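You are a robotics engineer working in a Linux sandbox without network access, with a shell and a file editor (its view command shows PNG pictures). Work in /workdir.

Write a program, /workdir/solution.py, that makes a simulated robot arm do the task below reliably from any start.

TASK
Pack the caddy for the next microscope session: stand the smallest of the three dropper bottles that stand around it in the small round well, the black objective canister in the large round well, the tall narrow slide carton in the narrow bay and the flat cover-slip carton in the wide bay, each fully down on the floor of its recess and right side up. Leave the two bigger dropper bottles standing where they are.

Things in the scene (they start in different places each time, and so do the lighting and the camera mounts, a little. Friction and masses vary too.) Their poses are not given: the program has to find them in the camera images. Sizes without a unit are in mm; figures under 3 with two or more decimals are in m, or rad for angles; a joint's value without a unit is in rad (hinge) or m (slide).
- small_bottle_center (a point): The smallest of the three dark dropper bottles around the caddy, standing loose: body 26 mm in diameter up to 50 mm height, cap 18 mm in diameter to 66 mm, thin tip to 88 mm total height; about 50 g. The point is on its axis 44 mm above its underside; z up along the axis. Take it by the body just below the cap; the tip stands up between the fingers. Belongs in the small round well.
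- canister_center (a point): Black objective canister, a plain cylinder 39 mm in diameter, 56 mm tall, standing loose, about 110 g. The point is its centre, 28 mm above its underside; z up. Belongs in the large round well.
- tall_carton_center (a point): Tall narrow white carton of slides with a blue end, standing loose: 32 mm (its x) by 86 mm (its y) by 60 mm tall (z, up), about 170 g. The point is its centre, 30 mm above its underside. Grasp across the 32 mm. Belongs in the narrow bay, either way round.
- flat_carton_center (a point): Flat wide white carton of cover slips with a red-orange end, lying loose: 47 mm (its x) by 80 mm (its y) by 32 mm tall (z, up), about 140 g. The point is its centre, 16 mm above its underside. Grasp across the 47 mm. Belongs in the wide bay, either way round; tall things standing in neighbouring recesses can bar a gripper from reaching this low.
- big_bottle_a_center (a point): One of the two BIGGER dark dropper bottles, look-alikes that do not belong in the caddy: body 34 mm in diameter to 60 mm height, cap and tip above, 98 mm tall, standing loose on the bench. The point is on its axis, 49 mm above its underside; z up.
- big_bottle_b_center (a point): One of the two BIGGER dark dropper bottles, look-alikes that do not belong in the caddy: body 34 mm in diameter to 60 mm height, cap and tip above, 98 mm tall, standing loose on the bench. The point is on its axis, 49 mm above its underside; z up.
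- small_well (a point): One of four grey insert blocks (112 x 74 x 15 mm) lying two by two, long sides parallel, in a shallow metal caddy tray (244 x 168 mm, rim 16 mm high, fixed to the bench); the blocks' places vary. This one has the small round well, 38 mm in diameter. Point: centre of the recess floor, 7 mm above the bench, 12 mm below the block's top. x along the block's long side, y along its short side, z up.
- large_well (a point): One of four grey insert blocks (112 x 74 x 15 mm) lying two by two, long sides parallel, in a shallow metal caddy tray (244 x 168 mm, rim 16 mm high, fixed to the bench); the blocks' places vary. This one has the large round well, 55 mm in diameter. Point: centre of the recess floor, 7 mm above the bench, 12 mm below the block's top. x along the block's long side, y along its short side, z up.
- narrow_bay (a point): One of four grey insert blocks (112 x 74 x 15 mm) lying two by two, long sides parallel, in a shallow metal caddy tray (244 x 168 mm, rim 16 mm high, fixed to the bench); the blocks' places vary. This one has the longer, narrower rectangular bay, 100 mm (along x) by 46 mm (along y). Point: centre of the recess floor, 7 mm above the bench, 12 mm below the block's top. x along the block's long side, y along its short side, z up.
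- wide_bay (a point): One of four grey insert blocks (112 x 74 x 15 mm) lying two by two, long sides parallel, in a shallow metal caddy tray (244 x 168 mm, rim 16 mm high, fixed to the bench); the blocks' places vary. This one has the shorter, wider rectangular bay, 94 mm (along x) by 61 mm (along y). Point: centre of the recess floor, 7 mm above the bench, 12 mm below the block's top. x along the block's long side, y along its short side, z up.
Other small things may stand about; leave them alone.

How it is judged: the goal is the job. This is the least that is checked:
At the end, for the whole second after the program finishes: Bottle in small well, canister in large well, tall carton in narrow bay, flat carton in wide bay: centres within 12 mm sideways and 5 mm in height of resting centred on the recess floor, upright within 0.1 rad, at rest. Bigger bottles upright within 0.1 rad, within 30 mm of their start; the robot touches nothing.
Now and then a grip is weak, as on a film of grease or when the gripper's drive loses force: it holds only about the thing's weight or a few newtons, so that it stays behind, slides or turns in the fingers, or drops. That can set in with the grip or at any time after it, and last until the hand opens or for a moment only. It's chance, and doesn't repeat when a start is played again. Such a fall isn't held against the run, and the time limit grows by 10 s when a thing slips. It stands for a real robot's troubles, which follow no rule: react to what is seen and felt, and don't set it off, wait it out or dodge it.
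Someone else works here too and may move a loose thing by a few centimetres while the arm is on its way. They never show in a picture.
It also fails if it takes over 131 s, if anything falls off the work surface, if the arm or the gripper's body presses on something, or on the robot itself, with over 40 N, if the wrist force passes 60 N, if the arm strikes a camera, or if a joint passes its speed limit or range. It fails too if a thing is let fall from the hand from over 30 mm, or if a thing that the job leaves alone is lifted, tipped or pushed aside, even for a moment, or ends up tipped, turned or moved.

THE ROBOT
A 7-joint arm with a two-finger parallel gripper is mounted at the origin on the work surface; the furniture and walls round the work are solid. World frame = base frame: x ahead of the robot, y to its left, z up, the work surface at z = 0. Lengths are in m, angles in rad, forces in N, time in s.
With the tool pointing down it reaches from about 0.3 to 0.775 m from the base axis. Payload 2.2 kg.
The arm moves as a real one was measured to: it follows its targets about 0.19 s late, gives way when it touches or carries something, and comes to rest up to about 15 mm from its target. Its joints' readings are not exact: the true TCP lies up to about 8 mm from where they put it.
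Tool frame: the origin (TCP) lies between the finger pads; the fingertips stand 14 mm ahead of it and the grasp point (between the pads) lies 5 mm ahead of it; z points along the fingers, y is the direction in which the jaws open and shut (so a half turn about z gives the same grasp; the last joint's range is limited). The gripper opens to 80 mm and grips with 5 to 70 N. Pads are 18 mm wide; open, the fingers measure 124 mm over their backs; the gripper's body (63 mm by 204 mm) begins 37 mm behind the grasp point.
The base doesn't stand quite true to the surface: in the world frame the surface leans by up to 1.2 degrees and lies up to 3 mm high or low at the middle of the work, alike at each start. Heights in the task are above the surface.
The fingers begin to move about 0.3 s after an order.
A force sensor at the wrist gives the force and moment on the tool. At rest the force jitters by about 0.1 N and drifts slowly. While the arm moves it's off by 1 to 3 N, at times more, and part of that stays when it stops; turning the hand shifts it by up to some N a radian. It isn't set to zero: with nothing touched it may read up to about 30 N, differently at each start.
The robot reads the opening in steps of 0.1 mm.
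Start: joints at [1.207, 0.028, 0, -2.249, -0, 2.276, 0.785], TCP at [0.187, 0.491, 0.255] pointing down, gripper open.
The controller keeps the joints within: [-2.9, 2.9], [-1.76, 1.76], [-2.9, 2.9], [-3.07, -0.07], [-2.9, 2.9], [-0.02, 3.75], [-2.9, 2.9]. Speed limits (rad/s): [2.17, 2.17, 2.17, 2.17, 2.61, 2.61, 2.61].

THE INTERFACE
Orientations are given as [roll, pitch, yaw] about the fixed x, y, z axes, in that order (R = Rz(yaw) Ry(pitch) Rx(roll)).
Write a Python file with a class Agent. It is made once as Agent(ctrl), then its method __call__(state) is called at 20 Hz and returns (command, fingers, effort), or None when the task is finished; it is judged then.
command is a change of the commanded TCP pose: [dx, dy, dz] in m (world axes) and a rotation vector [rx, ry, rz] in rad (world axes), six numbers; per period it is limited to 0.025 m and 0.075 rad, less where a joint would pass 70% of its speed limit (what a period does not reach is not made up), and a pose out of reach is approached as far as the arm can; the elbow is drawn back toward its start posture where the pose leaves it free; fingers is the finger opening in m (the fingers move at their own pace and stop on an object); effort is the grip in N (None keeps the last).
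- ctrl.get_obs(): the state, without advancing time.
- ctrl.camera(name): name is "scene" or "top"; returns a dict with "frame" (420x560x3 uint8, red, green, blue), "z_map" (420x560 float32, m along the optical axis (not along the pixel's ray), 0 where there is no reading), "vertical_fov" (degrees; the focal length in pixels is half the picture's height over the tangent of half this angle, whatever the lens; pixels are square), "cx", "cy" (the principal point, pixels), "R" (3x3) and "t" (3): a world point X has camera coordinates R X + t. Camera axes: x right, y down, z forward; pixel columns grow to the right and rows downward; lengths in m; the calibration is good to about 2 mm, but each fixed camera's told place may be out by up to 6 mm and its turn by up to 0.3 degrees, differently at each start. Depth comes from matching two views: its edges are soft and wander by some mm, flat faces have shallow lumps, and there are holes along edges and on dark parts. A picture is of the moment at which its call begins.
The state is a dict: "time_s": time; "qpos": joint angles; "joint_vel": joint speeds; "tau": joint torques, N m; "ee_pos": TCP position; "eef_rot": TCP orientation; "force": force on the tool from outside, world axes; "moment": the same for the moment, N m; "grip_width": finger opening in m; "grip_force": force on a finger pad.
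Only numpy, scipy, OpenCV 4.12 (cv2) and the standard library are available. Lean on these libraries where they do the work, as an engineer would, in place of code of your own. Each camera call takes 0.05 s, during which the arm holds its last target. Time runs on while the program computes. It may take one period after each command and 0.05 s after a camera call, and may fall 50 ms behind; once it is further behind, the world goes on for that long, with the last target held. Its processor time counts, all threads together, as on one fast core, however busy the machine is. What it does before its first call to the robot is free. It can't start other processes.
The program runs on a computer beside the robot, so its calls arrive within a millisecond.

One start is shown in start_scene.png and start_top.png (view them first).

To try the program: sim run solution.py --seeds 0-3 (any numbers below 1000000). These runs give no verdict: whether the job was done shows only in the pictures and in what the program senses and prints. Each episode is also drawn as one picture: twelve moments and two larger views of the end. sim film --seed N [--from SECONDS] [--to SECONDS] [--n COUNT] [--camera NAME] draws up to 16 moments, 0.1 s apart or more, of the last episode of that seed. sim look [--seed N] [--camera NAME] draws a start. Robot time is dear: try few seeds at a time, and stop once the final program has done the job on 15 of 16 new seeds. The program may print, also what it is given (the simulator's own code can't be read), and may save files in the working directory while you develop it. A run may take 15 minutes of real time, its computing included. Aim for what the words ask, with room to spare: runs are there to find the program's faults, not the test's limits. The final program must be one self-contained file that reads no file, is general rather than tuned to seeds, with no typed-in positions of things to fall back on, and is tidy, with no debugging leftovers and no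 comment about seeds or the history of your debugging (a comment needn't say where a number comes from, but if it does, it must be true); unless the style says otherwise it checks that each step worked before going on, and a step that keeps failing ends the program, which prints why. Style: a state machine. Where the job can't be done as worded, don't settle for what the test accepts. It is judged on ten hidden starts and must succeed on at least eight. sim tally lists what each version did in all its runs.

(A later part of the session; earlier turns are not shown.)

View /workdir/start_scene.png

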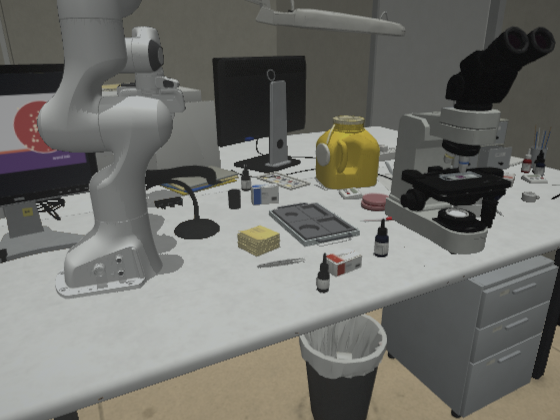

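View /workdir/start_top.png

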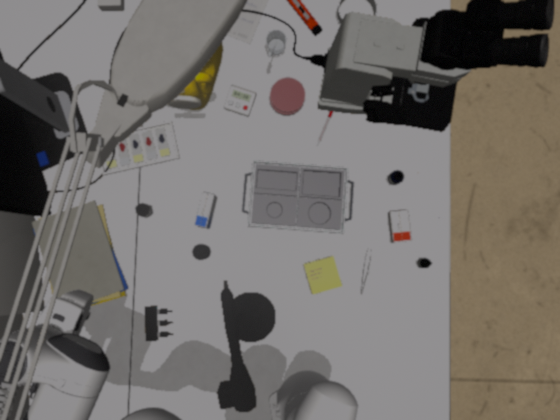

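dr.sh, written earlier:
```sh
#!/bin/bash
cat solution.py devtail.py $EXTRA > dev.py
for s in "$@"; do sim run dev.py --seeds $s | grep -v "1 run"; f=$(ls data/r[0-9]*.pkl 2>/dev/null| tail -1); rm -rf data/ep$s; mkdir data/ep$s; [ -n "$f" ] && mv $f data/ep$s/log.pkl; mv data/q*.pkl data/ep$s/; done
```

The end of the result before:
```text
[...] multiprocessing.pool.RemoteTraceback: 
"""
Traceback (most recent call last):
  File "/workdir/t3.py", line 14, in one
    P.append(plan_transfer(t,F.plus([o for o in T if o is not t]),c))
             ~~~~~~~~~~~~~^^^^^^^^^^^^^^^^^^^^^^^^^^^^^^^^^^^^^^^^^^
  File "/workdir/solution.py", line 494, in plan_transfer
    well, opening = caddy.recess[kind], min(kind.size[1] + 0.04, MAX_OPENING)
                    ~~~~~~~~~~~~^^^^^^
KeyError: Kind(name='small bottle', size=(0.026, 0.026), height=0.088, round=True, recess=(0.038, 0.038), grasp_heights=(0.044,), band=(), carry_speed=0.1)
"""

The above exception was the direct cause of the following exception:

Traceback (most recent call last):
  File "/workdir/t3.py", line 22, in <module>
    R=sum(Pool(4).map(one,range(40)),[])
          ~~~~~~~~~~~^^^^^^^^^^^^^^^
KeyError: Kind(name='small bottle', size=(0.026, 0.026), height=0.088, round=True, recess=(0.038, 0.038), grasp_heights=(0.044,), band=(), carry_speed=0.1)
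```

```bash
cd /workdir && cat -n solution.py | sed -n 1,520p
```

```bash
cd /workdir && cat -n solution.py | sed -n 520,1000p
```

```bash
cd /workdir && cat t2.py t3.py; cat dr.sh; ls
```

```text
     1	"""Pack the microscope caddy.
     2	
     3	The top camera finds the caddy and the loose things.  Touching the floor and walls of one recess
     4	ties the camera's frame to the arm's.  The scene camera, which can see under the hand, watches for
     5	things that are moved or that slip.  Agent holds the state machine.
     6	
     7	"Bench coordinates" are x and y as the top camera sees them, and height above the bench.
     8	"""
     9	import itertools
    10	from collections import deque
    11	from dataclasses import dataclass
    12	
    13	import cv2
    14	import numpy as np
    15	from scipy import ndimage, optimize
    16	from scipy.spatial.transform import Rotation
    17	
    18	DT = 0.05
    19	UP = np.array([0.0, 0.0, 1.0])
    20	
    21	# Gripper; heights are measured from the grasp point.
    22	GRASP_AHEAD = 0.005
    23	TIP_DROP = 0.009
    24	PALM_RISE = 0.037
    25	FINGER = (0.018, 0.014)   # width and thickness near the tip
    26	MAX_OPENING = 0.08
    27	EMPTY = 0.002   # shut further than this, the fingers hold nothing
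    28	GRIP_FORCE = 25.0
    29	
    30	# Caddy.
    31	TRAY = (0.244, 0.168)
    32	BLOCK = (0.112, 0.074)
    33	SLOTS = np.array([[1, 1], [1, -1], [-1, 1], [-1, -1]]) * [0.057, 0.038]
    34	FLOOR = 0.007
    35	BLOCK_TOP = 0.019
    36	
    37	CARRY_CLEARANCE = 0.014
    38	CEILING = 0.27   # the grasp point stays below this, since the map leaves out what hangs overhead
    39	MAX_TRIES = 5    # per thing
    40	LAST_RECHECK = 112.0   # s; later, there is no time to re-seat a thing that looks packed
    41	
    42	
    43	@dataclass(frozen=True)
    44	class Kind:
    45	    """A sort of thing.  Sizes are (length, width); the jaws shut across the width."""
    46	    name: str
    47	    size: tuple
    48	    height: float
    49	    round: bool
    50	    recess: tuple = ()
    51	    grasp_heights: tuple = ()   # of the grasp point over the underside, best first
    52	    band: tuple = ()            # colour channels (strong, weak) of a carton's coloured end
    53	    carry_speed: float = 0.15   # slow enough for it to stay standing after a low drop
    54	
    55	
    56	FLAT = Kind("flat carton", (0.080, 0.047), 0.032, False, (0.094, 0.061), (0.025, 0.031), (0, 1))
    57	TALL = Kind("tall carton", (0.086, 0.032), 0.060, False, (0.100, 0.046), (0.038, 0.050), (2, 0))
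    58	CANISTER = Kind("canister", (0.039, 0.039), 0.056, True, (0.055, 0.055), (0.036, 0.046))
    59	BOTTLE = Kind("small bottle", (0.026, 0.026), 0.088, True, (0.038, 0.038), (0.044,), carry_speed=0.1)
    60	BIG_BOTTLE = Kind("big bottle", (0.034, 0.034), 0.098, True)
    61	PACKING_ORDER = (FLAT, CANISTER, TALL, BOTTLE)   # low things first, so that none bars the hand
    62	# The dark cylinders as the top camera blurs them: width, height, and height of the outline's centre.
    63	LOOKS = {BOTTLE: (0.0215, 0.054, 0.028), BIG_BOTTLE: (0.0297, 0.070, 0.035), CANISTER: (0.0356, 0.055, 0.028)}
    64	BAND_OFFSET = 0.34   # centre of a carton to centre of its coloured end, in carton lengths
    65	
    66	
    67	@dataclass
    68	class Thing:
    69	    """Where a thing stands: centre, heading of its length, and height of its underside."""
    70	    kind: Kind
    71	    xy: np.ndarray
    72	    yaw: float = 0.0
    73	    base: float = 0.0
    74	
    75	
    76	class Failure(Exception):
    77	    """The job cannot go on."""
    78	
    79	
    80	# ---------------------------------------------------------------- geometry
    81	
    82	def rot2(angle):
    83	    c, s = np.cos(angle), np.sin(angle)
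    84	    return np.array([[c, -s], [s, c]])
    85	
    86	
    87	def heading(angle):
    88	    return np.array([np.cos(angle), np.sin(angle)])
    89	
    90	
    91	def bearing(xy):
    92	    return np.arctan2(xy[1], xy[0])
    93	
    94	
    95	def grid(half_x, half_y, step):
    96	    """Points over a centred rectangle, edges included, shaped (rows, columns, 2)."""
    97	    x, y = (np.linspace(-h, h, 2 * int(np.ceil(h / step - 1e-6)) + 1) for h in (half_x, half_y))
    98	    return np.stack(np.meshgrid(x, y), -1)
    99	
   100	
   101	def inside(points, size, is_round=False):
   102	    x, y = points[..., 0], points[..., 1]
   103	    if is_round:
   104	        return np.hypot(x, y) <= size[0] / 2
   105	    return (abs(x) <= size[0] / 2) & (abs(y) <= size[1] / 2)
   106	
   107	
   108	def outline(size, is_round=False):
   109	    """Points on a circle or rectangle, with their outward normals."""
   110	    if is_round:
   111	        normals = heading(np.linspace(0, 2 * np.pi, 40, endpoint=False)).T
   112	        return normals * size[0] / 2, normals
   113	    normals = np.repeat([[1, 0], [0, 1], [-1, 0], [0, -1]], 12, 0)
   114	    along = np.tile(np.linspace(-0.85, 0.85, 12), 4)[:, None]
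   115	    return (normals + along * normals[:, ::-1]) * size / 2, normals
   116	
   117	
   118	def within_reach(points):
   119	    x, y = points[..., 0], points[..., 1]
   120	    return (x > 0.1) & (abs(np.hypot(x, y) - 0.525) < 0.25)
   121	
   122	
   123	def hand_yaws(yaw, xy):
   124	    """The yaws, half turns apart, that the last joint can reach at xy."""
   125	    return [a for a in yaw + np.pi * np.arange(-3, 4) if -1.85 < a - bearing(xy) < 3.0]
   126	
   127	
   128	# ---------------------------------------------------------------- seeing
   129	
   130	class Camera:
   131	    """A fixed camera's geometry, and the bench as that camera sees it."""
   132	
   133	    def __init__(self, shot):
   134	        self.R, self.t = np.asarray(shot["R"], float), np.asarray(shot["t"], float)
   135	        self.eye = -self.R.T @ self.t
   136	        self.focal = shot["frame"].shape[0] / 2 / np.tan(np.radians(shot["vertical_fov"]) / 2)
   137	        self.centre = np.array([shot["cx"], shot["cy"]])
   138	        v, u = np.indices(shot["z_map"].shape)
   139	        rays = np.dstack([(np.dstack([u, v]) - self.centre) / self.focal, np.ones(u.shape)]) @ self.R
   140	        self.rays = rays.astype(np.float32)
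   141	        self.plane = self.fit_bench(shot["z_map"][::2, ::2], rays[::2, ::2])
   142	        self.descent = self.rays @ np.float32([*self.plane[:2], -1])   # height lost per unit of depth
   143	        self.altitude = float(self.eye[2] - self.bench(self.eye))
   144	
   145	    def fit_bench(self, depth, rays):
   146	        """The bench within reach, as z = a x + b y + c."""
   147	        p = (self.eye + rays * depth[..., None])[depth > 0]
   148	        p = p[within_reach(p) & (abs(p[:, 2]) < 0.03)]
   149	        design, keep = np.c_[p[:, :2], np.ones(len(p))], np.ones(len(p), bool)
   150	        for tolerance in (0.012, 0.008, 0.007, 0.007, 0.007):
   151	            plane = np.linalg.lstsq(design[keep], p[keep, 2])[0]
   152	            keep = abs(design @ plane - p[:, 2]) < tolerance
   153	        return plane
   154	
   155	    def bench(self, points):
   156	        return points[..., :2] @ self.plane[:2] + self.plane[2]
   157	
   158	    def project(self, xy, height):
   159	        c = np.concatenate([xy, (self.bench(xy) + height)[..., None]], -1) @ self.R.T + self.t
   160	        return c[..., :2] / c[..., 2:] * self.focal + self.centre
   161	
   162	    def unproject(self, mask, height):
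   163	        """Bench x and y of the masked pixels, if they lie at the given height."""
   164	        return self.eye[:2] + self.rays[mask, :2] * ((self.altitude - height) / self.descent[mask])[:, None]
   165	
   166	
   167	class View:
   168	    """Several pictures from one camera, averaged, with the bench point that each pixel shows."""
   169	
   170	    def __init__(self, camera, shots):
   171	        self.camera = camera
   172	        self.rgb = sum(s["frame"].astype(np.float32) for s in shots) / len(shots)
   173	        self.grey = cv2.cvtColor(self.rgb, cv2.COLOR_RGB2GRAY)
   174	        readings = sum((s["z_map"] > 0).astype(np.float32) for s in shots)
   175	        depth = sum(s["z_map"] for s in shots) / np.maximum(readings, 1)
   176	        # Holes lie on edges and on dark things, so they take the nearest depth around them.
   177	        depth[readings == 0] = 9.0
   178	        depth = cv2.medianBlur(np.where(readings > 0, depth, cv2.erode(depth, np.ones((7, 7)))), 3)
   179	        self.depth = depth
   180	        self.xy = camera.eye[:2].astype(np.float32) + camera.rays[..., :2] * depth[..., None]
   181	        self.height = camera.altitude - camera.descent * depth
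   182	        self.white = float(np.median(self.grey[abs(self.height) < 0.005][::7]))
   183	
   184	    def sample(self, image, xy, height):
   185	        """The image's values where bench points appear."""
   186	        uv = self.camera.project(xy, height)
   187	        return ndimage.map_coordinates(image, [uv[..., 1], uv[..., 0]], order=1, mode="nearest")
   188	
   189	
   190	class Caddy:
   191	    """The tray's pose and the place of each kind's recess."""
   192	
   193	    def __init__(self, top):
   194	        pose = self.locate_tray(top)
   195	        fits = [self.fit_outlines(top, pose, slots) for slots in self.likely_layouts(top, pose)]
   196	        score, pose, slots = max(fits, key=lambda fit: fit[0])
   197	        if score < 0.3:
   198	            raise Failure("the caddy's recesses were not found")
   199	        self.xy, self.yaw = pose[:2], pose[2]
   200	        self.recess = {k: self.xy + rot2(self.yaw) @ s for k, s in zip(PACKING_ORDER, slots)}
   201	
   202	    @staticmethod
   203	    def locate_tray(top):
   204	        """Rough pose: a tray-sized low plateau with bare bench around it."""
   205	        points = grid(0.24, 0.4, 0.005) + [0.53, 0.0]
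   206	        height = np.clip(top.sample(top.height, points, 0.015), 0, 0.03)
   207	        likeness = -abs(height - 0.015).astype(np.float32)
   208	        found = []
   209	        for yaw in np.radians(np.arange(0, 180, 4)):
   210	            local = grid(0.175, 0.175, 0.005) @ rot2(yaw)
   211	            tray = inside(local, TRAY)
   212	            border = inside(local, np.add(TRAY, 0.04)) & ~tray
   213	            response = cv2.filter2D(likeness, -1, tray / tray.sum() - border / border.sum())
   214	            found.append((response.max(), *points.reshape(-1, 2)[response.argmax()], yaw))
   215	        return np.array(max(found)[1:])
   216	
   217	    @staticmethod
   218	    def likely_layouts(top, pose):
   219	        """The orders of the four blocks that best explain the depth picture."""
   220	        local = grid(BLOCK[0] / 2, BLOCK[1] / 2, 0.002)
   221	        heights = [top.sample(top.height, (local + s) @ rot2(pose[2]).T + pose[:2], 0.015) for s in SLOTS]
   222	        hollows = [ndimage.gaussian_filter(inside(local, k.recess, k.round) * (BLOCK_TOP - FLOOR), 1.5)
   223	                   for k in PACKING_ORDER]
   224	        misfit = np.array([[np.var(h + hollow) for h in heights] for hollow in hollows])
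   225	        orders = sorted(itertools.permutations(range(4)), key=lambda o: misfit[range(4), o].sum())
   226	        return [SLOTS[list(o)] for o in orders[:3]]
   227	
   228	    @staticmethod
   229	    def fit_outlines(top, pose, slots):
   230	        """Fine pose: each recess is drawn by a line darker than the block around it."""
   231	        outlines = [outline(k.recess, k.round) for k in PACKING_ORDER]
   232	        points = np.vstack([o[0] + s for o, s in zip(outlines, slots)])
   233	        normals = np.vstack([o[1] for o in outlines])
   234	        pairs = np.array([points + 0.003 * normals, points - 0.001 * normals])
   235	        shade, unit = np.log(top.grey + 1), np.array([0.001, 0.001, 0.01])
   236	
   237	        def cost(step):
   238	            p = pose + step * unit
   239	            outer, inner = top.sample(shade, pairs @ rot2(p[2]).T + p[:2], BLOCK_TOP)
   240	            return -np.tanh((outer - inner) / 0.08).mean()
   241	
   242	        start = optimize.brute(cost, [(-8, 8)] * 3, Ns=7, finish=None)
   243	        simplex = start + np.vstack([np.zeros(3), np.eye(3)])
   244	        fit = optimize.minimize(cost, start, method="Nelder-Mead",
   245	                                options={"initial_simplex": simplex, "xatol": 0.05, "fatol": 1e-3})
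   246	        return -fit.fun, pose + fit.x * unit, slots
   247	
   248	    def ground(self, kind, xy):
   249	        """Height at which a thing of this kind comes to stand at xy."""
   250	        for owner, centre in self.recess.items():
   251	            room = np.subtract(owner.recess, kind.size) + 0.008
   252	            if room.min() > 0.008 and inside((xy - centre) @ rot2(self.yaw), room, owner.round):
   253	                return FLOOR
   254	        return BLOCK_TOP if inside((xy - self.xy) @ rot2(self.yaw), TRAY) else 0.0
   255	
   256	
   257	def blobs(mask, least, most):
   258	    count, labels, stats, _ = cv2.connectedComponentsWithStats(mask.astype(np.uint8))
   259	    return [labels == i for i in range(1, count) if least <= stats[i, cv2.CC_STAT_AREA] <= most]
   260	
   261	
   262	def find_carton(top, kind, caddy):
   263	    """A carton, from its coloured end and the raised face that the end belongs to."""
   264	    colour = (top.rgb[..., kind.band[0]] - top.rgb[..., kind.band[1]]) / top.white
   265	    ends = []
   266	    for blob in blobs((colour > 0.12) & within_reach(top.xy) & (top.height < 0.12), 40, 500):
   267	        blob &= colour > 0.55 * np.percentile(colour[blob], 80)
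   268	        height = np.percentile(top.height[blob], 70)
   269	        purity = np.median(colour[blob] / top.rgb[blob, kind.band[0]] * top.white)
   270	        if height > kind.height - 0.012 and purity > 0.25 and blob.sum() > 40:
   271	            ends.append((purity * blob.sum(), height, blob))
   272	    if not ends:
   273	        return None
   274	    _, height, blob = max(ends, key=lambda end: end[0])
   275	    end = top.camera.unproject(blob, height).mean(0)
   276	    length, width = kind.size
   277	    to_centre = np.array([BAND_OFFSET * length, 0.0])
   278	    face = grid(length / 2 - 0.004, width / 2 - 0.004, 0.003).reshape(-1, 2)
   279	    edge, normals = outline(kind.size)
   280	
   281	    def sample(image, local, yaw):
   282	        return top.sample(image, (local + to_centre) @ rot2(yaw).T + end, height)
   283	
   284	    def raised(yaw):
   285	        return -np.minimum(abs(sample(top.height, face, yaw) - height), 0.025).mean()
   286	
   287	    def sharp(yaw):
   288	        inner, outer = (sample(top.grey, edge + d * normals, yaw) for d in (-0.002, 0.002))
   289	        return np.tanh((inner - outer) / top.white / 0.1).mean()
   290	
   291	    yaw = max(np.radians(np.arange(-180, 180, 4)), key=raised)
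   292	    yaw = max(yaw + np.radians(np.arange(-10, 10.5, 1)), key=lambda a: sharp(a) + 30 * raised(a))
   293	    xy = end + rot2(yaw) @ to_centre
   294	    ground = caddy.ground(kind, xy)
   295	    base = np.median(sample(top.height, grid(length / 2 - 0.012, 0.005, 0.003), yaw)) - kind.height
   296	    if not -0.015 < base - ground < 0.022:
   297	        return None   # not standing as it should
   298	    return Thing(kind, xy, yaw, base if base > ground + 0.007 else ground)
   299	
   300	
   301	def find_cylinders(top, caddy, cartons):
   302	    """The canister and the bottles: darker than their surroundings, raised, and round."""
   303	    shade = np.maximum.reduce(cv2.split(top.rgb))
   304	    surroundings = cv2.morphologyEx(shade, cv2.MORPH_CLOSE, np.ones((27, 27), np.uint8))
   305	    candidates = (shade < 0.75 * surroundings) & (top.height > 0.035) & (top.height < 0.125) & within_reach(top.xy)
   306	    for carton in cartons:
   307	        candidates[candidates] = ~inside((top.xy[candidates] - carton.xy) @ rot2(carton.yaw),
   308	                                         np.add(carton.kind.size, 0.016))
   309	    things = []
   310	    for blob in blobs(candidates, 20, 450):
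   311	        around = cv2.dilate(blob.astype(np.uint8), np.ones((11, 11), np.uint8)) > 0
   312	        black, light = np.percentile(shade[blob], 20), np.percentile(shade[around & ~blob], 65)
   313	        dark = blobs(around & (shade < black + 0.3 * (light - black)), 15, 450)
   314	        if not dark or black > 0.75 * light:
   315	            continue
   316	        mask = max(dark, key=lambda m: (m & blob).sum())
   317	        points = top.camera.unproject(mask, 0.035)
   318	        width, length = 4 * np.sqrt(np.linalg.eigvalsh(np.cov(points.T)))
   319	        peak = np.percentile(top.height[mask], 90) - caddy.ground(BOTTLE, points.mean(0))
   320	        if not 0.015 < width < 0.043 or length > 1.7 * width or top.height[mask].max() > 0.11:
   321	            continue
   322	        kind = min(LOOKS, key=lambda k: np.hypot(width - LOOKS[k][0], 0.3 * (peak - LOOKS[k][1])))
   323	        _, standing, middle = LOOKS[kind]
   324	        if peak < standing - 0.012:
   325	            continue
   326	        base = caddy.ground(kind, top.camera.unproject(mask, middle + FLOOR).mean(0))
   327	        things.append(Thing(kind, top.camera.unproject(mask, middle + base).mean(0), base=base))
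   328	    return things
   329	
   330	
   331	def find_things(top, caddy):
   332	    cartons = [find_carton(top, kind, caddy) for kind in (FLAT, TALL)]
   333	    cartons = [carton for carton in cartons if carton is not None]
   334	    return cartons + find_cylinders(top, caddy, cartons)
   335	
   336	
   337	class Watch:
   338	    """Tells from the scene camera whether a thing has left the place where it was."""
   339	
   340	    def __init__(self, scene, thing):
   341	        self.thing, self.kind = thing, thing.kind
   342	        rim = outline(np.add(self.kind.size, 0.02), self.kind.round)[0] @ rot2(thing.yaw).T + thing.xy
   343	        corners = np.vstack([scene.camera.project(rim, thing.base + h) for h in (-0.008, 0.8 * self.kind.height)])
   344	        area = cv2.fillConvexPoly(np.zeros(scene.depth.shape, np.uint8), cv2.convexHull(np.int32(corners)), 1)
   345	        self.pixels = (area > 0) & (np.linalg.norm(scene.xy - thing.xy, axis=-1) < 0.12)
   346	        mark = self.mark(scene)
   347	        if self.pixels.any():
   348	            strongest = np.sort(mark[self.pixels])[-12:].mean()
   349	            if self.kind.band:
   350	                strong, self.faint = max(0.6 * strongest, 0.12), 0.3 * strongest
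   351	            else:
   352	                strong, self.faint = strongest - 12, strongest - 28
   353	            self.pixels &= mark > strong
   354	        self.depth = scene.depth
   355	
   356	    def mark(self, scene):
   357	        """What sets the thing apart even in the arm's shadow: its colour, or its darkness."""
   358	        if self.kind.band:
   359	            strong, weak = (scene.rgb[..., channel] for channel in self.kind.band)
   360	            return (strong - weak) / (strong + weak + 20)
   361	        return -scene.grey
   362	
   363	    def has_left(self, scene):
   364	        """True or False, or None if too little of the thing is in sight."""
   365	        nearer = self.depth - scene.depth
   366	        hidden = cv2.dilate((nearer > 0.05).astype(np.uint8), np.ones((5, 5), np.uint8)) > 0
   367	        seen = self.pixels & ~hidden
   368	        if seen.sum() < 25:
   369	            return None
   370	        return bool(np.mean(self.mark(scene)[seen] < self.faint) > 0.08 or abs(np.median(nearer[seen])) > 0.012)
   371	
   372	
   373	# ---------------------------------------------------------------- planning
   374	
   375	class Terrain:
   376	    """Height map of everything that the hand must keep clear of."""
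   377	    CELL = 0.004
   378	    POINTS = grid(0.5, 0.7, CELL) + [0.4, 0.0]
   379	
   380	    def __init__(self, heights):
   381	        self.heights, self.grown = heights, {}
   382	
   383	    @classmethod
   384	    def survey(cls, top, caddy, things, hand_xy):
   385	        """The fixed scene: without the loose things, the arm, or what hangs far overhead."""
   386	        xy, height = top.xy.reshape(-1, 2), top.height.ravel()
   387	        along = np.clip(xy @ hand_xy / (hand_xy @ hand_xy), 0, 1)
   388	        arm = (np.linalg.norm(xy - along[:, None] * hand_xy, axis=1) < 0.2) & (height > 0.22)
   389	        # Along the edge of something overhead, depth strays anywhere between it and the bench.
   390	        overhead = cv2.dilate((top.height > 0.45).astype(np.uint8), np.ones((15, 15), np.uint8)).ravel() > 0
   391	        keep = (height > 0.012) & ~overhead & ~arm
   392	        heights = np.zeros(cls.POINTS.shape[:2], np.float32)
   393	        np.maximum.at(heights, cls.cells(xy[keep]), height[keep])
   394	        for thing in things:
   395	            heights[cls.footprint(thing, 0.024)] = 0
   396	        # Depth rounds off thin, high parts.
   397	        heights = np.maximum(heights, cv2.dilate(heights * (heights > 0.1), np.ones((5, 5))))
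   398	        heights[inside((cls.POINTS - caddy.xy) @ rot2(caddy.yaw), np.add(TRAY, [0.05, 0.012]))] = BLOCK_TOP
   399	        return cls(heights)
   400	
   401	    @classmethod
   402	    def cells(cls, xy):
   403	        index = np.rint((xy - cls.POINTS[0, 0]) / cls.CELL).astype(int)
   404	        rows, columns = cls.POINTS.shape[:2]
   405	        return np.clip(index[..., 1], 0, rows - 1), np.clip(index[..., 0], 0, columns - 1)
   406	
   407	    @classmethod
   408	    def footprint(cls, thing, margin=0.0):
   409	        local = (cls.POINTS - thing.xy) @ rot2(thing.yaw)
   410	        return inside(local, np.add(thing.kind.size, 2 * margin), thing.kind.round)
   411	
   412	    def plus(self, things):
   413	        heights = self.heights.copy()
   414	        for thing in things:
   415	            covered = self.footprint(thing)
   416	            heights[covered] = np.maximum(heights[covered], thing.base + thing.kind.height)
   417	        return Terrain(heights)
   418	
   419	    def lowest(self, xy, yaw, parts, margin):
   420	        """Lowest height of the grasp point at each pose that keeps all parts a margin aside of things."""
   421	        if margin not in self.grown:
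   422	            side = 2 * round(margin / self.CELL) + 1
   423	            disc = cv2.getStructuringElement(cv2.MORPH_ELLIPSE, (side, side))
   424	            self.grown[margin] = cv2.dilate(self.heights, disc)
   425	        xy = np.atleast_2d(xy)
   426	        lowest = np.zeros(len(xy))
   427	        for (points, rise), turn in ((parts, np.atleast_1d(yaw)), (WRIST, bearing(xy.T))):
   428	            world = xy[:, None] + points @ rot2(turn).T
   429	            lowest = np.maximum(lowest, (self.grown[margin][self.cells(world)] - rise).max(1))
   430	        return lowest
   431	
   432	    def room(self, xy, yaw, height, parts):
   433	        """The widest sideways margin, up to 16 mm, that the parts have at a pose; negative if none."""
   434	        fits = [m for m in (0.0, 0.004, 0.008, 0.012, 0.016) if self.lowest(xy, yaw, parts, m)[0] <= height - 0.002]
   435	        return max(fits, default=-1.0)
   436	
   437	    def route(self, start, goal, parts, clearance, loaded):
   438	        """A short path between two (x, y, yaw), low if loaded; rows are (x, y, height, yaw)."""
   439	        s = np.linspace(0, 1, 33)
   440	        line = start[:2] + s[:, None] * (goal[:2] - start[:2])
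   441	        aside = heading(bearing(goal - start) + np.pi / 2)
   442	        bends = (0, -0.07, 0.07, -0.15, 0.15) if loaded else (0, -0.1, 0.1)
   443	        turns = ((0, 1), (0, 0.6), (0.4, 1)) if abs(goal[2] - start[2]) > 0.1 else ((0, 1),)
   444	        routes = []
   445	        for early, late, turn in itertools.product(bends, bends, turns):
   446	            xy = line + (3 * s * (1 - s) * (early * (1 - s) + late * s))[:, None] * aside
   447	            yaw = np.interp(s, turn, (start[2], goal[2]))
   448	            steps = np.linalg.norm(np.diff(xy, axis=0), axis=1)
   449	            run = np.r_[0, np.cumsum(steps)]
   450	            need = self.lowest(xy, yaw, parts, 0.012 if loaded else 0.016) + clearance
   451	            height = (need - 0.8 * np.maximum(abs(run - run[:, None]) - 0.012, 0)).max(1)
   452	            # The harm of a drop grows quickly with its height.
   453	            rise = (height + parts[1].min() - clearance)[1:] / (0.02 if loaded else 0.2)
   454	            overreach = np.maximum(abs(np.linalg.norm(xy, axis=1) - 0.465) - 0.165, 0).max()
   455	            cost = np.maximum(steps, 0.12 * abs(np.diff(yaw))) @ (1 + rise ** 2) + 30 * overreach
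   456	            routes.append((cost, np.c_[xy, height, yaw]))
   457	        return min(routes, key=lambda route: route[0])[1]
   458	
   459	
   460	def slabs(*boxes):
   461	    """Sample points of level boxes (half x, half y, underside's height, centre), with those heights."""
   462	    points = [grid(hx, hy, 0.011).reshape(-1, 2) + centre for hx, hy, _, centre in boxes]
   463	    return np.vstack(points), np.repeat([box[2] for box in boxes], [len(p) for p in points])
   464	
   465	
   466	def hand_parts(opening, *load):
   467	    return slabs((FINGER[0] / 2, opening / 2 + FINGER[1], -TIP_DROP, 0), (0.012, opening / 2 + 0.022, 0.012, 0),
   468	                 (0.032, 0.102, PALM_RISE, 0), (0.055, 0.055, 0.095, 0), *load)
   469	
   470	
   471	WRIST = slabs((0.055, 0.085, 0.155, (-0.088, 0.03)))   # x points away from the base
   472	
   473	
   474	@dataclass
   475	class Plan:
   476	    """How one thing is taken and set down."""
   477	    thing: Thing
   478	    shift: float        # of the grasp point from the thing's centre, along the hand's x
   479	    height: float       # of the grasp point over the thing's underside
   480	    pick_yaw: float
   481	    place_yaw: float
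   482	    opening: float
   483	    room: float
   484	    cost: float
   485	
   486	    @property
   487	    def pick_xy(self):
   488	        return self.thing.xy + self.shift * heading(self.pick_yaw)
   489	
   490	
   491	def plan_transfer(thing, terrain, caddy):
   492	    """The grasp with most room for the hand, both at the thing and at its recess."""
   493	    kind = thing.kind
   494	    well, opening = caddy.recess[kind], min(kind.size[1] + 0.04, MAX_OPENING)
   495	    picking, placing = hand_parts(opening), hand_parts(kind.size[1] + 0.014)
   496	    if kind.round:
   497	        picks = places = np.radians(np.arange(-75, 106, 15))
   498	    else:
   499	        picks, places = hand_yaws(thing.yaw, thing.xy), hand_yaws(caddy.yaw, well)
   500	    plans = []
   501	    for rank, height in enumerate(kind.grasp_heights):
   502	        for shift in (0.0,) if kind.round else (0.0, -0.01, 0.01, -0.02, 0.02):
   503	            def rooms(xy, base, yaws, parts):
   504	                return {a: terrain.room(xy + shift * heading(a), a, base + height, parts) for a in yaws}
   505	            at_pick, at_place = rooms(thing.xy, thing.base, picks, picking), rooms(well, FLOOR, places, placing)
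   506	            for a, b in itertools.product(picks, places):
   507	                room = min(at_pick[a], at_place[b])
   508	                cost = -room + 0.3 * abs(shift) + 0.003 * rank + 0.001 * abs(a - b) + 0.0007 * abs(a)
   509	                plans.append(Plan(thing, shift, height, a, b, opening, room, cost))
   510	    return min(plans, key=lambda plan: plan.cost)
   511	
   512	
   513	# ---------------------------------------------------------------- moving
   514	
   515	def reading_error(xy):
   516	    """The repeatable part of how far the arm's readings lie from the true place."""
   517	    outward = xy / np.linalg.norm(xy, axis=-1, keepdims=True)
   518	    return 0.003 * outward - 0.008 * xy @ rot2(np.pi / 2).T
   519	
   520
```

```text
   520	
   521	class Arm:
   522	    """Follows a reference pose of the grasp point, making up for joint friction and sag.
   523	
   524	    Its moves are generators that yield once per control period.
   525	    """
   526	    LINKS = ((0, 0.333, 0), (0, 0, -1), (0, 0.316, 1), (0.0825, 0, 1),
   527	             (-0.0825, 0.384, -1), (0, 0, 1), (0.088, 0, 1))   # a, d, twist in quarter turns
   528	    STEERED = [0, 1, 3, 4, 5, 6]   # the third joint is left to the controller
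   529	    # How far each joint (row) trails its target for the friction of each moving joint (column):
   530	    # somewhat less than measured, since too much makes the arm hunt.
   531	    FRICTION = 0.00075 * np.array([[3.8, 0, 0, 0, 0, 0], [0, 16, 6, 0, 2.5, 0], [0, 8.5, 11.5, 0, -6, 0],
   532	                                   [0, 0, 0, 13.5, 0, 0], [0, 5, -7, 0, 25, 0], [0, 0, 0, 0, 0, 17.5]])
   533	    LAG = 4      # periods
   534	    GAIN, STIFFENING, DAMPING = 3.2, 0.35, 0.14   # integral, proportional and velocity feedback
   535	
   536	    def __init__(self, state):
   537	        self.forces = deque(maxlen=8)
   538	        self.yaw = state["eef_rot"][2]
   539	        self.least_grip = 0.0
   540	        self.sense(state)
   541	        self.commanded = self.tcp, self.rotation
   542	        self.trim = np.zeros(6)
   543	        self.opening = MAX_OPENING
   544	        self.stop()
   545	
   546	    def sense(self, state):
   547	        self.state = state
   548	        self.rotation = Rotation.from_euler("xyz", state["eef_rot"])
   549	        self.tcp = np.array(state["ee_pos"])
   550	        self.position = self.tcp + GRASP_AHEAD * self.rotation.apply(UP)
   551	        self.forces.append(np.array(state["force"]))
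   552	        self.width, self.grip = state["grip_width"], state["grip_force"]
   553	        self.least_grip = min(self.least_grip, self.grip)
   554	
   555	    def stop(self):
   556	        """Make the present pose the reference."""
   557	        self.goal = self.position.copy()
   558	        self.yaw += self.difference((self.tcp, self.rotation), self.reference())[5]
   559	        self.past = deque([self.reference()] * self.LAG, maxlen=self.LAG)
   560	        self.slack = np.zeros(6)
   561	
   562	    def reference(self):
   563	        rotation = Rotation.from_euler("xyz", [np.pi, 0, self.yaw])
   564	        return self.goal - GRASP_AHEAD * rotation.apply(UP), rotation
   565	
   566	    def jacobian(self):
   567	        frame, origins, axes = np.eye(4), [], []
   568	        for (a, d, twist), q in zip(self.LINKS, self.state["qpos"]):
   569	            ca, sa, c, s = 1 - abs(twist), twist, np.cos(q), np.sin(q)
   570	            frame = frame @ [[c, -s, 0, a], [s * ca, c * ca, -sa, -d * sa], [s * sa, c * sa, ca, d * ca], [0, 0, 0, 1]]
   571	            origins.append(frame[:3, 3])
   572	            axes.append(frame[:3, 2])
   573	        return np.hstack([np.cross(axes, self.tcp - origins), axes]).T[:, self.STEERED]
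   574	
   575	    @staticmethod
   576	    def difference(a, b):
   577	        return np.r_[a[0] - b[0], (a[1] * b[1].inv()).as_rotvec()]
   578	
   579	    def command(self):
   580	        reference = self.reference()
   581	        advance = self.difference(reference, self.past[-1])
   582	        travel = self.difference(reference, self.past[0]) / (self.LAG * DT)
   583	        limit = np.repeat([0.004, 0.015], 3)
   584	        error = np.clip(self.difference(self.past[0], (self.tcp, self.rotation)), -limit, limit)
   585	        lagged = self.difference(self.past[1], self.past[0]) / DT
   586	        self.past.append(reference)
   587	        calm = 1 / (1 + np.sum((travel / np.repeat([0.03, 0.15], 3)) ** 2))
   588	        correction = self.GAIN * calm * error * DT
   589	        self.trim = np.clip(self.trim + correction, -4 * limit, 4 * limit)
   590	        # Friction acts as backlash, which is taken up in the direction that each joint last had to go.
   591	        jacobian = self.jacobian()
   592	        turn = np.linalg.lstsq(jacobian, advance + correction, rcond=1e-3)[0]
   593	        self.slack = np.clip(self.slack + turn / 0.0025, -1, 1)
   594	        speed = jacobian @ np.asarray(self.state["joint_vel"])[self.STEERED]
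   595	        feedback = self.trim + self.STIFFENING * error + self.DAMPING * (lagged - speed)
   596	        lead = feedback + jacobian @ self.FRICTION @ self.slack
   597	        target = reference[0] + lead[:3], Rotation.from_rotvec(lead[3:]) * reference[1]
   598	        step = self.difference(target, self.commanded)
   599	        step /= max(1, np.linalg.norm(step[:3]) / 0.024, np.linalg.norm(step[3:]) / 0.072)
   600	        self.commanded = self.commanded[0] + step[:3], Rotation.from_rotvec(step[3:]) * self.commanded[1]
   601	        return step
   602	
   603	    def wait(self, seconds):
   604	        for _ in range(round(seconds / DT)):
   605	            yield
   606	
   607	    def follow(self, waypoints, speed, ramp=0.55):
   608	        """Pass smoothly through rows of (x, y, z, yaw)."""
   609	        path = np.vstack([np.r_[self.goal, self.yaw], waypoints])
   610	        legs = np.diff(path, axis=0)
   611	        turn_rate = min(8 * speed, 1.15)
   612	        twist = np.maximum(abs(legs[:, 3]), abs(legs[:, 3] - np.diff(bearing(path.T))))   # of hand, of last joint
   613	        times = np.r_[0, np.cumsum(np.maximum(np.linalg.norm(legs[:, :3], axis=1) / speed, twist / turn_rate))]
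   614	        window = np.hanning(round(ramp / DT) + 3)[1:-1]
   615	        ticks = np.arange(1 - len(window), np.ceil(times[-1] / DT) + len(window)) * DT
   616	        for pose in np.transpose([np.convolve(np.interp(ticks, times, c), window / window.sum(), "valid")
   617	                                  for c in path.T]):
   618	            self.goal, self.yaw = pose[:3], pose[3]
   619	            yield
   620	
   621	    def move(self, position, speed, ramp=0.4):
   622	        yield from self.follow([np.r_[position, self.yaw]], speed, ramp)
   623	
   624	    def settle(self, tolerance=0.0012, patience=1.0):
   625	        """Wait until the hand has stayed near the reference for a moment."""
   626	        steady = 0
   627	        for _ in range(round(patience / DT)):
   628	            yield
   629	            steady = steady + 1 if np.linalg.norm(self.position - self.goal) < tolerance else 0
   630	            if steady == 3:
   631	                return
   632	
   633	    def feel(self, direction, distance, speed, force=3.0):
   634	        """Advance until something resists; returns the position then, or None if nothing did."""
   635	        start, zero, trim = self.goal, np.mean(list(self.forces)[-4:], 0), self.trim.copy()
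   636	        for tick in range(1, int(distance / speed / DT) + self.LAG + 3):
   637	            self.goal = start + direction * min(tick * speed * DT, distance)
   638	            yield
   639	            push = [(zero - f) @ direction for f in list(self.forces)[-2:]]
   640	            if min(push) > force or push[-1] > 2 * force:
   641	                self.stop()
   642	                self.trim = trim
   643	                return self.position.copy()
   644	        return None
   645	
   646	    def set_fingers(self, opening):
   647	        """Order an opening and wait for the fingers to rest; returns the width at their first touch."""
   648	        self.opening, touched = opening, 0.0
   649	        for tick in range(40):
   650	            before = self.width
   651	            yield
   652	            if self.grip > 0.02:
   653	                touched = max(touched, self.width)
   654	            if tick * DT > 0.4 and abs(self.width - before) < 0.0003:
   655	                break
   656	        return touched
   657	
   658	    def bumped(self, force):
   659	        """Whether the wrist force has jumped by more than motion alone explains."""
   660	        forces = np.array(self.forces)
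   661	        return len(forces) > 4 and np.linalg.norm(forces[-2:].mean(0) - forces[:3].mean(0)) > force
   662	
   663	
   664	# ---------------------------------------------------------------- the job
   665	
   666	class Agent:
   667	    """State machine.  Each state is a generator that returns the next state, or None when done.
   668	
   669	    survey -> calibrate -> look -> choose -> approach -> grasp -> lift -> carry -> insert -> let_go -> look ...
   670	    A thing that was moved leads back to look; a slip leads there through regain, set_down and let_go.
   671	    """
   672	
   673	    def __init__(self, ctrl):
   674	        self.ctrl = ctrl
   675	        self.arm = None
   676	        self.machine = self.run()
   677	        self.offset = np.zeros(3)   # from bench coordinates to the arm's
   678	        self.tries = dict.fromkeys(PACKING_ORDER, 0)
   679	        self.moved = []             # things that had left their places at the last approach
   680	        self.doubted = set()        # kinds that were let go without being felt to reach the floor
   681	
   682	    def __call__(self, state):
   683	        if self.arm is None:
   684	            self.arm = Arm(state)
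   685	        else:
   686	            self.arm.sense(state)
   687	        try:
   688	            next(self.machine)
   689	        except StopIteration:
   690	            return None
   691	        return self.arm.command(), self.arm.opening, GRIP_FORCE
   692	
   693	    def run(self):
   694	        self.state = self.survey
   695	        try:
   696	            while self.state is not None:
   697	                self.state = yield from self.state()
   698	        except Failure as reason:
   699	            self.say(f"giving up: {reason}")
   700	
   701	    # ---- helpers
   702	
   703	    def say(self, text):
   704	        print(f"{self.arm.state['time_s']:6.1f} s  {text}")
   705	
   706	    def photograph(self, name, count):
   707	        return View(self.cameras[name], [self.ctrl.camera(name) for _ in range(count)])
   708	
   709	    def to_arm(self, xy, height):
   710	        """Bench coordinates to the arm's readings."""
   711	        z = xy @ self.plane[:2] + self.plane[2] + height
   712	        return np.concatenate([xy + reading_error(xy), z[..., None]], -1) + self.offset
   713	
   714	    def to_bench(self, position):
   715	        p = position - self.offset
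   716	        xy = p[:2] - reading_error(p[:2])
   717	        return xy, p[2] - xy @ self.plane[:2] - self.plane[2]
   718	
   719	    def terrain(self, without=None):
   720	        return self.fixed.plus([t for t in self.things if t is not without])
   721	
   722	    def glide(self, xy, yaw, height, terrain, parts, clearance, speed, loaded=False):
   723	        """Go over the terrain to xy, ending at the given height or as much higher as is safe."""
   724	        arm = self.arm
   725	        here, level = self.to_bench(arm.goal)
   726	        route = terrain.route(np.r_[here, arm.yaw], np.r_[xy, yaw], parts, clearance, loaded)
   727	        if route[:, 2].max() > CEILING:
   728	            raise Failure("there is no clear way for the hand")
   729	        if route[0, 2] > level + 0.003:
   730	            yield from arm.move(self.to_arm(here, route[0, 2]), min(speed, 0.2))
   731	        route[:, 2] = np.maximum(route[:, 2], np.linspace(level, height, len(route)))
   732	        yield from arm.follow(np.c_[self.to_arm(route[:, :2], route[:, 2]), route[:, 3]], speed)
   733	
   734	    def travel(self, xy, yaw, height, clearance=0.025):
   735	        """Move the empty hand; after a bump, rise and try once more."""
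   736	        arm = self.arm
   737	        for _ in range(2):
   738	            parts = hand_parts(max(arm.opening, arm.width))
   739	            for _ in self.glide(xy, yaw, height, self.terrain(), parts, clearance, 0.35):
   740	                yield
   741	                if arm.bumped(14.0):
   742	                    break
   743	            else:
   744	                return
   745	            self.say("the hand bumped into something")
   746	            arm.stop()
   747	            yield from arm.move(arm.goal + 0.04 * UP, 0.1)
   748	            clearance += 0.04
   749	        raise Failure("the hand's way is blocked")
   750	
   751	    def is_packed(self, thing):
   752	        kind = thing.kind
   753	        local = (thing.xy - self.caddy.recess[kind]) @ rot2(self.caddy.yaw)
   754	        aligned = kind.round or abs(np.sin(thing.yaw - self.caddy.yaw)) < 0.25
   755	        centred = inside(local, np.subtract(kind.recess, kind.size) + 0.008, kind.round)
   756	        doubted = kind in self.doubted and self.arm.state["time_s"] < LAST_RECHECK
   757	        return thing.base == FLOOR and aligned and centred and not doubted
   758	
   759	    def grip_faltered(self):
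   760	        """Whether the fingers have lost force or closed further since the grip was last taken stock of."""
   761	        arm = self.arm
   762	        return arm.least_grip < self.held_force / 2 or not -0.0015 < arm.width - self.held_width < 0.004
   763	
   764	    def note_grip(self):
   765	        arm = self.arm
   766	        self.held_width, self.held_force, arm.least_grip = arm.width, arm.grip, arm.grip
   767	
   768	    def over_caddy(self):
   769	        local = (self.to_bench(self.arm.position)[0] - self.caddy.xy) @ rot2(self.caddy.yaw)
   770	        return inside(local, np.add(TRAY, [0.05, 0.012]) + self.plan.thing.kind.size[0])
   771	
   772	    # ---- states
   773	
   774	    def survey(self):
   775	        """Map the bench from the start pose."""
   776	        self.cameras = {name: Camera(self.ctrl.camera(name)) for name in ("top", "scene")}
   777	        self.plane = np.mean([camera.plane for camera in self.cameras.values()], 0)
   778	        top = self.photograph("top", 6)
   779	        self.caddy = Caddy(top)
   780	        self.things = find_things(top, self.caddy)
   781	        self.fixed = Terrain.survey(top, self.caddy, self.things, self.arm.position[:2])
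   782	        yield
   783	        return self.calibrate
   784	
   785	    def calibrate(self):
   786	        """Feel the floor and the four walls of the wide bay with the fingertips."""
   787	        arm, centre = self.arm, self.caddy.recess[FLAT]
   788	        yaw = min(hand_yaws(self.caddy.yaw + np.pi / 2, centre), key=abs)
   789	        arm.opening = 0.03
   790	        play = np.array(FLAT.recess[::-1]) - [FINGER[0], arm.opening + 2 * FINGER[1]]
   791	        yield from self.travel(centre, yaw, 0.05)
   792	        middle = self.to_arm(centre, 0.04)
   793	        for _ in range(2):
   794	            yield from arm.move(middle, 0.1)
   795	            yield from arm.settle(0.002)
   796	            floor = yield from arm.feel(-UP, 0.045, 0.025)
   797	            if floor is None:
   798	                continue
   799	            yield from arm.move(floor + 0.005 * UP, 0.05, 0.2)
   800	            for angle, span in zip((yaw, yaw + np.pi / 2), play):
   801	                if not (yield from self.centre_between_walls(np.r_[heading(angle), 0], span)):
   802	                    break
   803	            else:
   804	                self.offset = np.r_[arm.goal[:2], floor[2]] - self.to_arm(centre, FLOOR + TIP_DROP)
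   805	                self.say(f"camera to arm: {np.round(self.offset * 1000, 1)} mm")
   806	                return self.look
   807	            yield from arm.move(np.r_[arm.goal[:2], middle[2]], 0.1)
   808	        raise Failure("the wide bay does not feel as it should")
   809	
   810	    def centre_between_walls(self, axis, span):
   811	        """Touch both walls along an axis and stop midway; False if they are not a span apart."""
   812	        arm, start, walls = self.arm, self.arm.goal, []
   813	        for side, retreat in ((axis, span - 0.008), (-axis, span / 2)):
   814	            yield from arm.settle(0.002, 0.5)
   815	            wall = yield from arm.feel(side, 0.04, 0.025)
   816	            if wall is None:
   817	                return False
   818	            walls.append((wall - start) @ axis)
   819	            middle = start + axis * np.mean(walls)
   820	            yield from arm.move(middle if len(walls) == 2 else middle - side * retreat, 0.08, 0.2)
   821	        return abs(walls[0] - walls[1] - span) < 0.005
   822	
   823	    def look(self):
   824	        """Draw back out of both cameras' way and find every thing."""
   825	        arm, known, found = self.arm, self.things, {}
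   826	        for aside in (-0.15, -0.8, 0.3):
   827	            lookout = 0.32 * heading(bearing(self.caddy.xy) + aside)
   828	            yield from self.travel(lookout, np.clip(arm.yaw, -0.8, 0.8), 0.19)
   829	            yield from arm.wait(0.15)
   830	            seen = find_things(self.photograph("top", 4), self.caddy)
   831	            for kind in PACKING_ORDER:
   832	                alike = [t for t in seen if t.kind is kind]
   833	                last = next((t.xy for t in known if t.kind is kind), self.caddy.xy)
   834	                if alike and kind not in found:
   835	                    found[kind] = min(alike, key=lambda t: np.linalg.norm(t.xy - last))
   836	            others = [t for t in seen if t.kind is BIG_BOTTLE]
   837	            others += [t for t in known if t.kind is BIG_BOTTLE
   838	                       and all(np.linalg.norm(t.xy - o.xy) > 0.06 for o in others)]
   839	            self.things = [found[kind] for kind in PACKING_ORDER if kind in found] + others
   840	            if len(found) == len(PACKING_ORDER):
   841	                return self.choose
   842	        missing = " and the ".join(kind.name for kind in PACKING_ORDER if kind not in found)
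   843	        raise Failure(f"cannot see the {missing} standing upright")
   844	
   845	    def choose(self):
   846	        """Plan for the first unpacked thing that the hand has room for."""
   847	        waiting = [t for t in self.things if t.kind in PACKING_ORDER and not self.is_packed(t)]
   848	        if not waiting:
   849	            self.say("all four are seen in their recesses")
   850	            return None
   851	        scene = self.photograph("scene", 2)
   852	        plans = []
   853	        for thing in waiting:
   854	            plans.append(plan_transfer(thing, self.terrain(without=thing), self.caddy))
   855	            if plans[-1].room >= 0.008:
   856	                break
   857	        self.plan = max(plans, key=lambda plan: plan.room)
   858	        kind = self.plan.thing.kind
   859	        self.tries[kind] += 1
   860	        if self.plan.room < 0:
   861	            raise Failure(f"there is no room for the hand to pack the {kind.name}")
   862	        if self.tries[kind] > MAX_TRIES:
   863	            raise Failure(f"the {kind.name} is not packed after {MAX_TRIES} tries")
   864	        # A thing that seemed to have moved, and is found where it was, is not watched a second time.
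   865	        self.watches = [Watch(scene, t) for t in self.things
   866	                        if t.base == 0 and np.linalg.norm(t.xy - self.plan.thing.xy) < 0.15
   867	                        and not any(np.linalg.norm(t.xy - m.xy) < 0.004 for m in self.moved)]
   868	        self.say(f"fetching the {kind.name}")
   869	        yield
   870	        return self.approach
   871	
   872	    def approach(self):
   873	        """Bring the open fingers down around the thing, if it and its neighbours are still in place."""
   874	        arm, plan, thing = self.arm, self.plan, self.plan.thing
   875	        arm.opening = plan.opening
   876	        over = thing.base + thing.kind.height + TIP_DROP + 0.018
   877	        yield from self.travel(plan.pick_xy, plan.pick_yaw, over, 0.018)
   878	        yield from arm.settle(0.003, 0.5)
   879	        scene = self.photograph("scene", 2)
   880	        self.moved = [watch.thing for watch in self.watches if watch.has_left(scene)]
   881	        if self.moved:
   882	            self.say(f"the {self.moved[0].kind.name} has been moved")
   883	            return self.look
   884	        grasp = self.to_arm(plan.pick_xy, thing.base + plan.height)
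   885	        touch = yield from arm.feel(-UP, arm.goal[2] - grasp[2] - 0.005, 0.06, 4.0)
   886	        if touch is None:
   887	            touch = yield from arm.feel(-UP, 0.005, 0.015)
   888	        if touch is not None:
   889	            if touch[2] > grasp[2] + 0.006:
   890	                self.say(f"the hand touched something on its way down to the {thing.kind.name}")
   891	                return self.let_go
   892	            yield from arm.move(np.r_[grasp[:2], touch[2] + 0.002], 0.03, 0.1)
   893	        yield from arm.settle()
   894	        return self.grasp
   895	
   896	    def grasp(self):
   897	        """Shut the fingers and check that they stopped at the thing's width."""
   898	        arm, kind = self.arm, self.plan.thing.kind
   899	        touched = yield from arm.set_fingers(0.0)
   900	        if kind.round and touched > arm.width + 0.006:
   901	            # One finger came first and has tilted the thing: let it stand straight, and shut again.
   902	            yield from arm.set_fingers(arm.width + 0.012)
   903	            yield from arm.set_fingers(0.0)
   904	        if not -0.006 < arm.width - kind.size[1] < 0.003:
   905	            self.say(f"the fingers stopped at {arm.width * 1000:.0f} mm, which is not the {kind.name}'s width")
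   906	            return self.let_go
   907	        if arm.grip < GRIP_FORCE / 2:
   908	            self.say(f"the grip on the {kind.name} is weak")
   909	            return self.let_go
   910	        self.note_grip()
   911	        self.held_height = self.to_bench(arm.position)[1] - self.plan.thing.base
   912	        self.doubted.add(kind)
   913	        self.slid = False
   914	        return self.lift
   915	
   916	    def lift(self):
   917	        """Raise the thing a little and see that it came along."""
   918	        arm, thing = self.arm, self.plan.thing
   919	        watch = Watch(self.photograph("scene", 1), thing)
   920	        yield from arm.move(arm.goal + CARRY_CLEARANCE * UP, 0.08, 0.2)
   921	        yield from arm.wait(0.25)
   922	        stayed = thing.base == 0 and watch.has_left(self.photograph("scene", 1)) is False
   923	        if stayed or self.grip_faltered():
   924	            self.say(f"the {thing.kind.name} is not coming up firmly with the hand")
   925	            return self.set_down
   926	        return self.carry
   927	
   928	    def carry(self):
   929	        """Take the thing to its recess, low over whatever is below it, minding the grip."""
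   930	        arm, plan, kind = self.arm, self.plan, self.plan.thing.kind
   931	        self.target = self.caddy.recess[kind] + plan.shift * heading(plan.place_yaw)
   932	        load = (kind.size[0] / 2, kind.size[1] / 2, -self.held_height, (-plan.shift, 0))
   933	        speed, bump = (0.05, 6.0) if self.slid else (kind.carry_speed, 12.0)
   934	        for _ in self.glide(self.target, plan.place_yaw, 0, self.terrain(without=plan.thing),
   935	                            hand_parts(kind.size[1], load), CARRY_CLEARANCE, speed, loaded=True):
   936	            yield
   937	            if self.grip_faltered() or arm.bumped(bump):
   938	                arm.stop()
   939	                return self.regain
   940	        return self.insert
   941	
   942	    def regain(self):
   943	        """After a slip, set the thing down; but rather than leave it on the caddy's edges, creep on."""
   944	        arm = self.arm
   945	        self.say(f"the {self.plan.thing.kind.name} slipped or caught on something")
   946	        yield from arm.set_fingers(0.0)
   947	        if arm.width < EMPTY or self.slid or not self.over_caddy():
   948	            return self.set_down
   949	        self.slid = True
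   950	        self.note_grip()
   951	        if arm.grip > GRIP_FORCE / 2:
   952	            self.held_height += CARRY_CLEARANCE   # as far as it can have slid down
   953	        return self.carry
   954	
   955	    def insert(self):
   956	        """Lower the thing until it stands; if that is on the block's top, try beside that spot."""
   957	        arm, plan = self.arm, self.plan
   958	        seat = self.to_arm(self.target, FLOOR + self.held_height)
   959	        over = seat + (BLOCK_TOP - FLOOR + 0.012) * UP
   960	        nudges = np.array([[0, 0], [1, 0], [-1, 0], [0, 1], [0, -1], [0, 0]]) * 0.005
   961	        for nudge in nudges:
   962	            yield from arm.move(np.r_[arm.goal[:2], over[2]], 0.08, 0.2)
   963	            if nudge.any() or np.linalg.norm(arm.goal - over) > 0.001:
   964	                yield from arm.move(over + np.r_[rot2(plan.place_yaw) @ nudge, 0], 0.05, 0.1)
   965	            yield from arm.settle(0.0015)
   966	            touch = yield from arm.feel(-UP, over[2] - seat[2] + (0.018 if self.slid else 0.007), 0.025)
   967	            short = (arm.position - seat)[2]
   968	            self.slid = self.slid or self.grip_faltered()
   969	            if touch is None or not 0.007 < short < 0.017 or self.slid:
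   970	                break
   971	            self.say(f"the {plan.thing.kind.name} stopped {short * 1000:.0f} mm above the floor")
   972	            over[2] = touch[2] + 0.005
   973	        if touch is not None and abs(short) <= 0.007 and not self.slid:
   974	            self.doubted.discard(plan.thing.kind)
   975	        return self.let_go
   976	
   977	    def set_down(self):
   978	        """Lower whatever is still between the fingers onto what is below it."""
   979	        arm = self.arm
   980	        yield from arm.settle(0.003, 0.4)
   981	        if arm.width > EMPTY:
   982	            height = self.to_bench(arm.goal)[1]
   983	            yield from arm.feel(-UP, max(height - self.plan.height, 0) + 0.002, 0.03)
   984	        return self.let_go
   985	
   986	    def let_go(self):
   987	        """Open the fingers and rise straight up off the thing."""
   988	        arm, plan, kind = self.arm, self.plan, self.plan.thing.kind
   989	        xy, height = self.to_bench(arm.position)
   990	        if arm.width > EMPTY:
   991	            yield from arm.set_fingers(max(arm.opening, arm.width + 0.014))
   992	        yield from arm.move(self.to_arm(xy, max(height, kind.height + BLOCK_TOP + TIP_DROP + 0.008)), 0.12)
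   993	        self.things = [t for t in self.things if t is not plan.thing] + [Thing(kind, xy, arm.yaw, FLOOR)]
   994	        return self.look
```

```text
from u import *; from solution import *; import solution as S, sys, os
def cases():
    for s in range(40):
        d=load(s); cam=Camera(d['top'][0]); top=View(cam,d['top'])
        f=f'old/c{s}.pkl'
        if not os.path.exists(f): pickle.dump(Caddy(top),open(f,'wb'))
        yield 's%d'%s,top,pickle.load(open(f,'rb'))
    for p in sorted(glob.glob('data/ep*')):
        s=p[7:]; A=[x[3] for x in shots(s) if x[0]=='top']
        if len(A)<11: continue
        cam=Camera(A[0]); c=Caddy(View(cam,A[1:7]))
        for i in range(7,len(A),4): yield 'e%s.%d'%(s,i),View(cam,A[i:i+4]),c
if __name__=='__main__':
  for n,top,c in cases():
    T=find_things(top,c)
    if sorted(t.kind.name for t in T)!=['big bottle']*2+['canister','flat carton','small bottle','tall carton']: print('BAD',n,[(t.kind.name,t.xy.round(3)) for t in T])
from t2 import *; import collections
from multiprocessing import Pool
def one(s):
    d=load(s); cam=Camera(d['top'][0]); top=View(cam,d['top']); c=pickle.load(open(f'old/c{s}.pkl','rb')); T0=find_things(top,c); F=Terrain.survey(top,c,T0,np.array([.187,.491]))
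    out=[]; rng=np.random.default_rng(s)
    for trial in range(4):
        T=[Thing(t.kind,t.xy.copy(),t.yaw) for t in T0]
        b=[t for t in T if t.kind is BOTTLE][0]
        if trial: b.xy+=.03*heading(trial*2.1+rng.uniform(0,2))
        note=[]
        for step in range(4):
            W=sorted([t for t in T if t.kind.recess and t.base==0],key=lambda t:PACKING_ORDER.index(t.kind)); P=[]
            for t in W:
                P.append(plan_transfer(t,F.plus([o for o in T if o is not t]),c))
                if P[-1].room>=.008: break
            p=max(P,key=lambda p:p.room); t=p.thing;k=t.kind; ter=F.plus([o for o in T if o is not t])
            r=ter.route(np.r_[p.pick_xy,p.pick_yaw],np.r_[c.recess[k]+p.shift*heading(p.place_yaw),p.place_yaw],hand_parts(k.size[1],(k.size[0]/2,k.size[1]/2,-p.height,(-p.shift,0))),.014,True)
            a=F.plus(T).route(np.r_[.32*heading(bearing(c.xy)-.15),0],np.r_[p.pick_xy,p.pick_yaw],hand_parts(p.opening),.018,False)
            out.append((s,trial,k.name,p.room,p.shift,r[:,2].max()-p.height,a[:,2].max(),a[-1,2],*t.xy))
            t.xy=c.recess[k];t.yaw=c.yaw;t.base=FLOOR
    return out
R=sum(Pool(4).map(one,range(40)),[])
for r in R:
    if r[3]<.008 or r[5]>.085 or r[6]>.24: print(r[:3],np.round(r[3:],3))
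for k in PACKING_ORDER: print(k.name,np.round(np.percentile([r[5] for r in R if r[2]==k.name],[10,50,75,90,100]),3),np.round(np.percentile([r[7] for r in R if r[2]==k.name],[50,90,100]),3))
#!/bin/bash
cat solution.py devtail.py $EXTRA > dev.py
for s in "$@"; do sim run dev.py --seeds $s | grep -v "1 run"; f=$(ls data/r[0-9]*.pkl 2>/dev/null| tail -1); rm -rf data/ep$s; mkdir data/ep$s; [ -n "$f" ] && mv $f data/ep$s/log.pkl; mv data/q*.pkl data/ep$s/; done
an.py
an2.py
asim.py
data
dev.py
devtail.py
dr.sh
e1.py
e2.py
e3.py
fk.py
grab.py
h.py
id.py
old
per.py
pics
pl.py
solution.py
start_scene.png
start_top.png
t1.py
t2.py
t3.py
tune.py
u.py
v.py
v2.py
x1.py
x2.py
x3.py
x4.py
```

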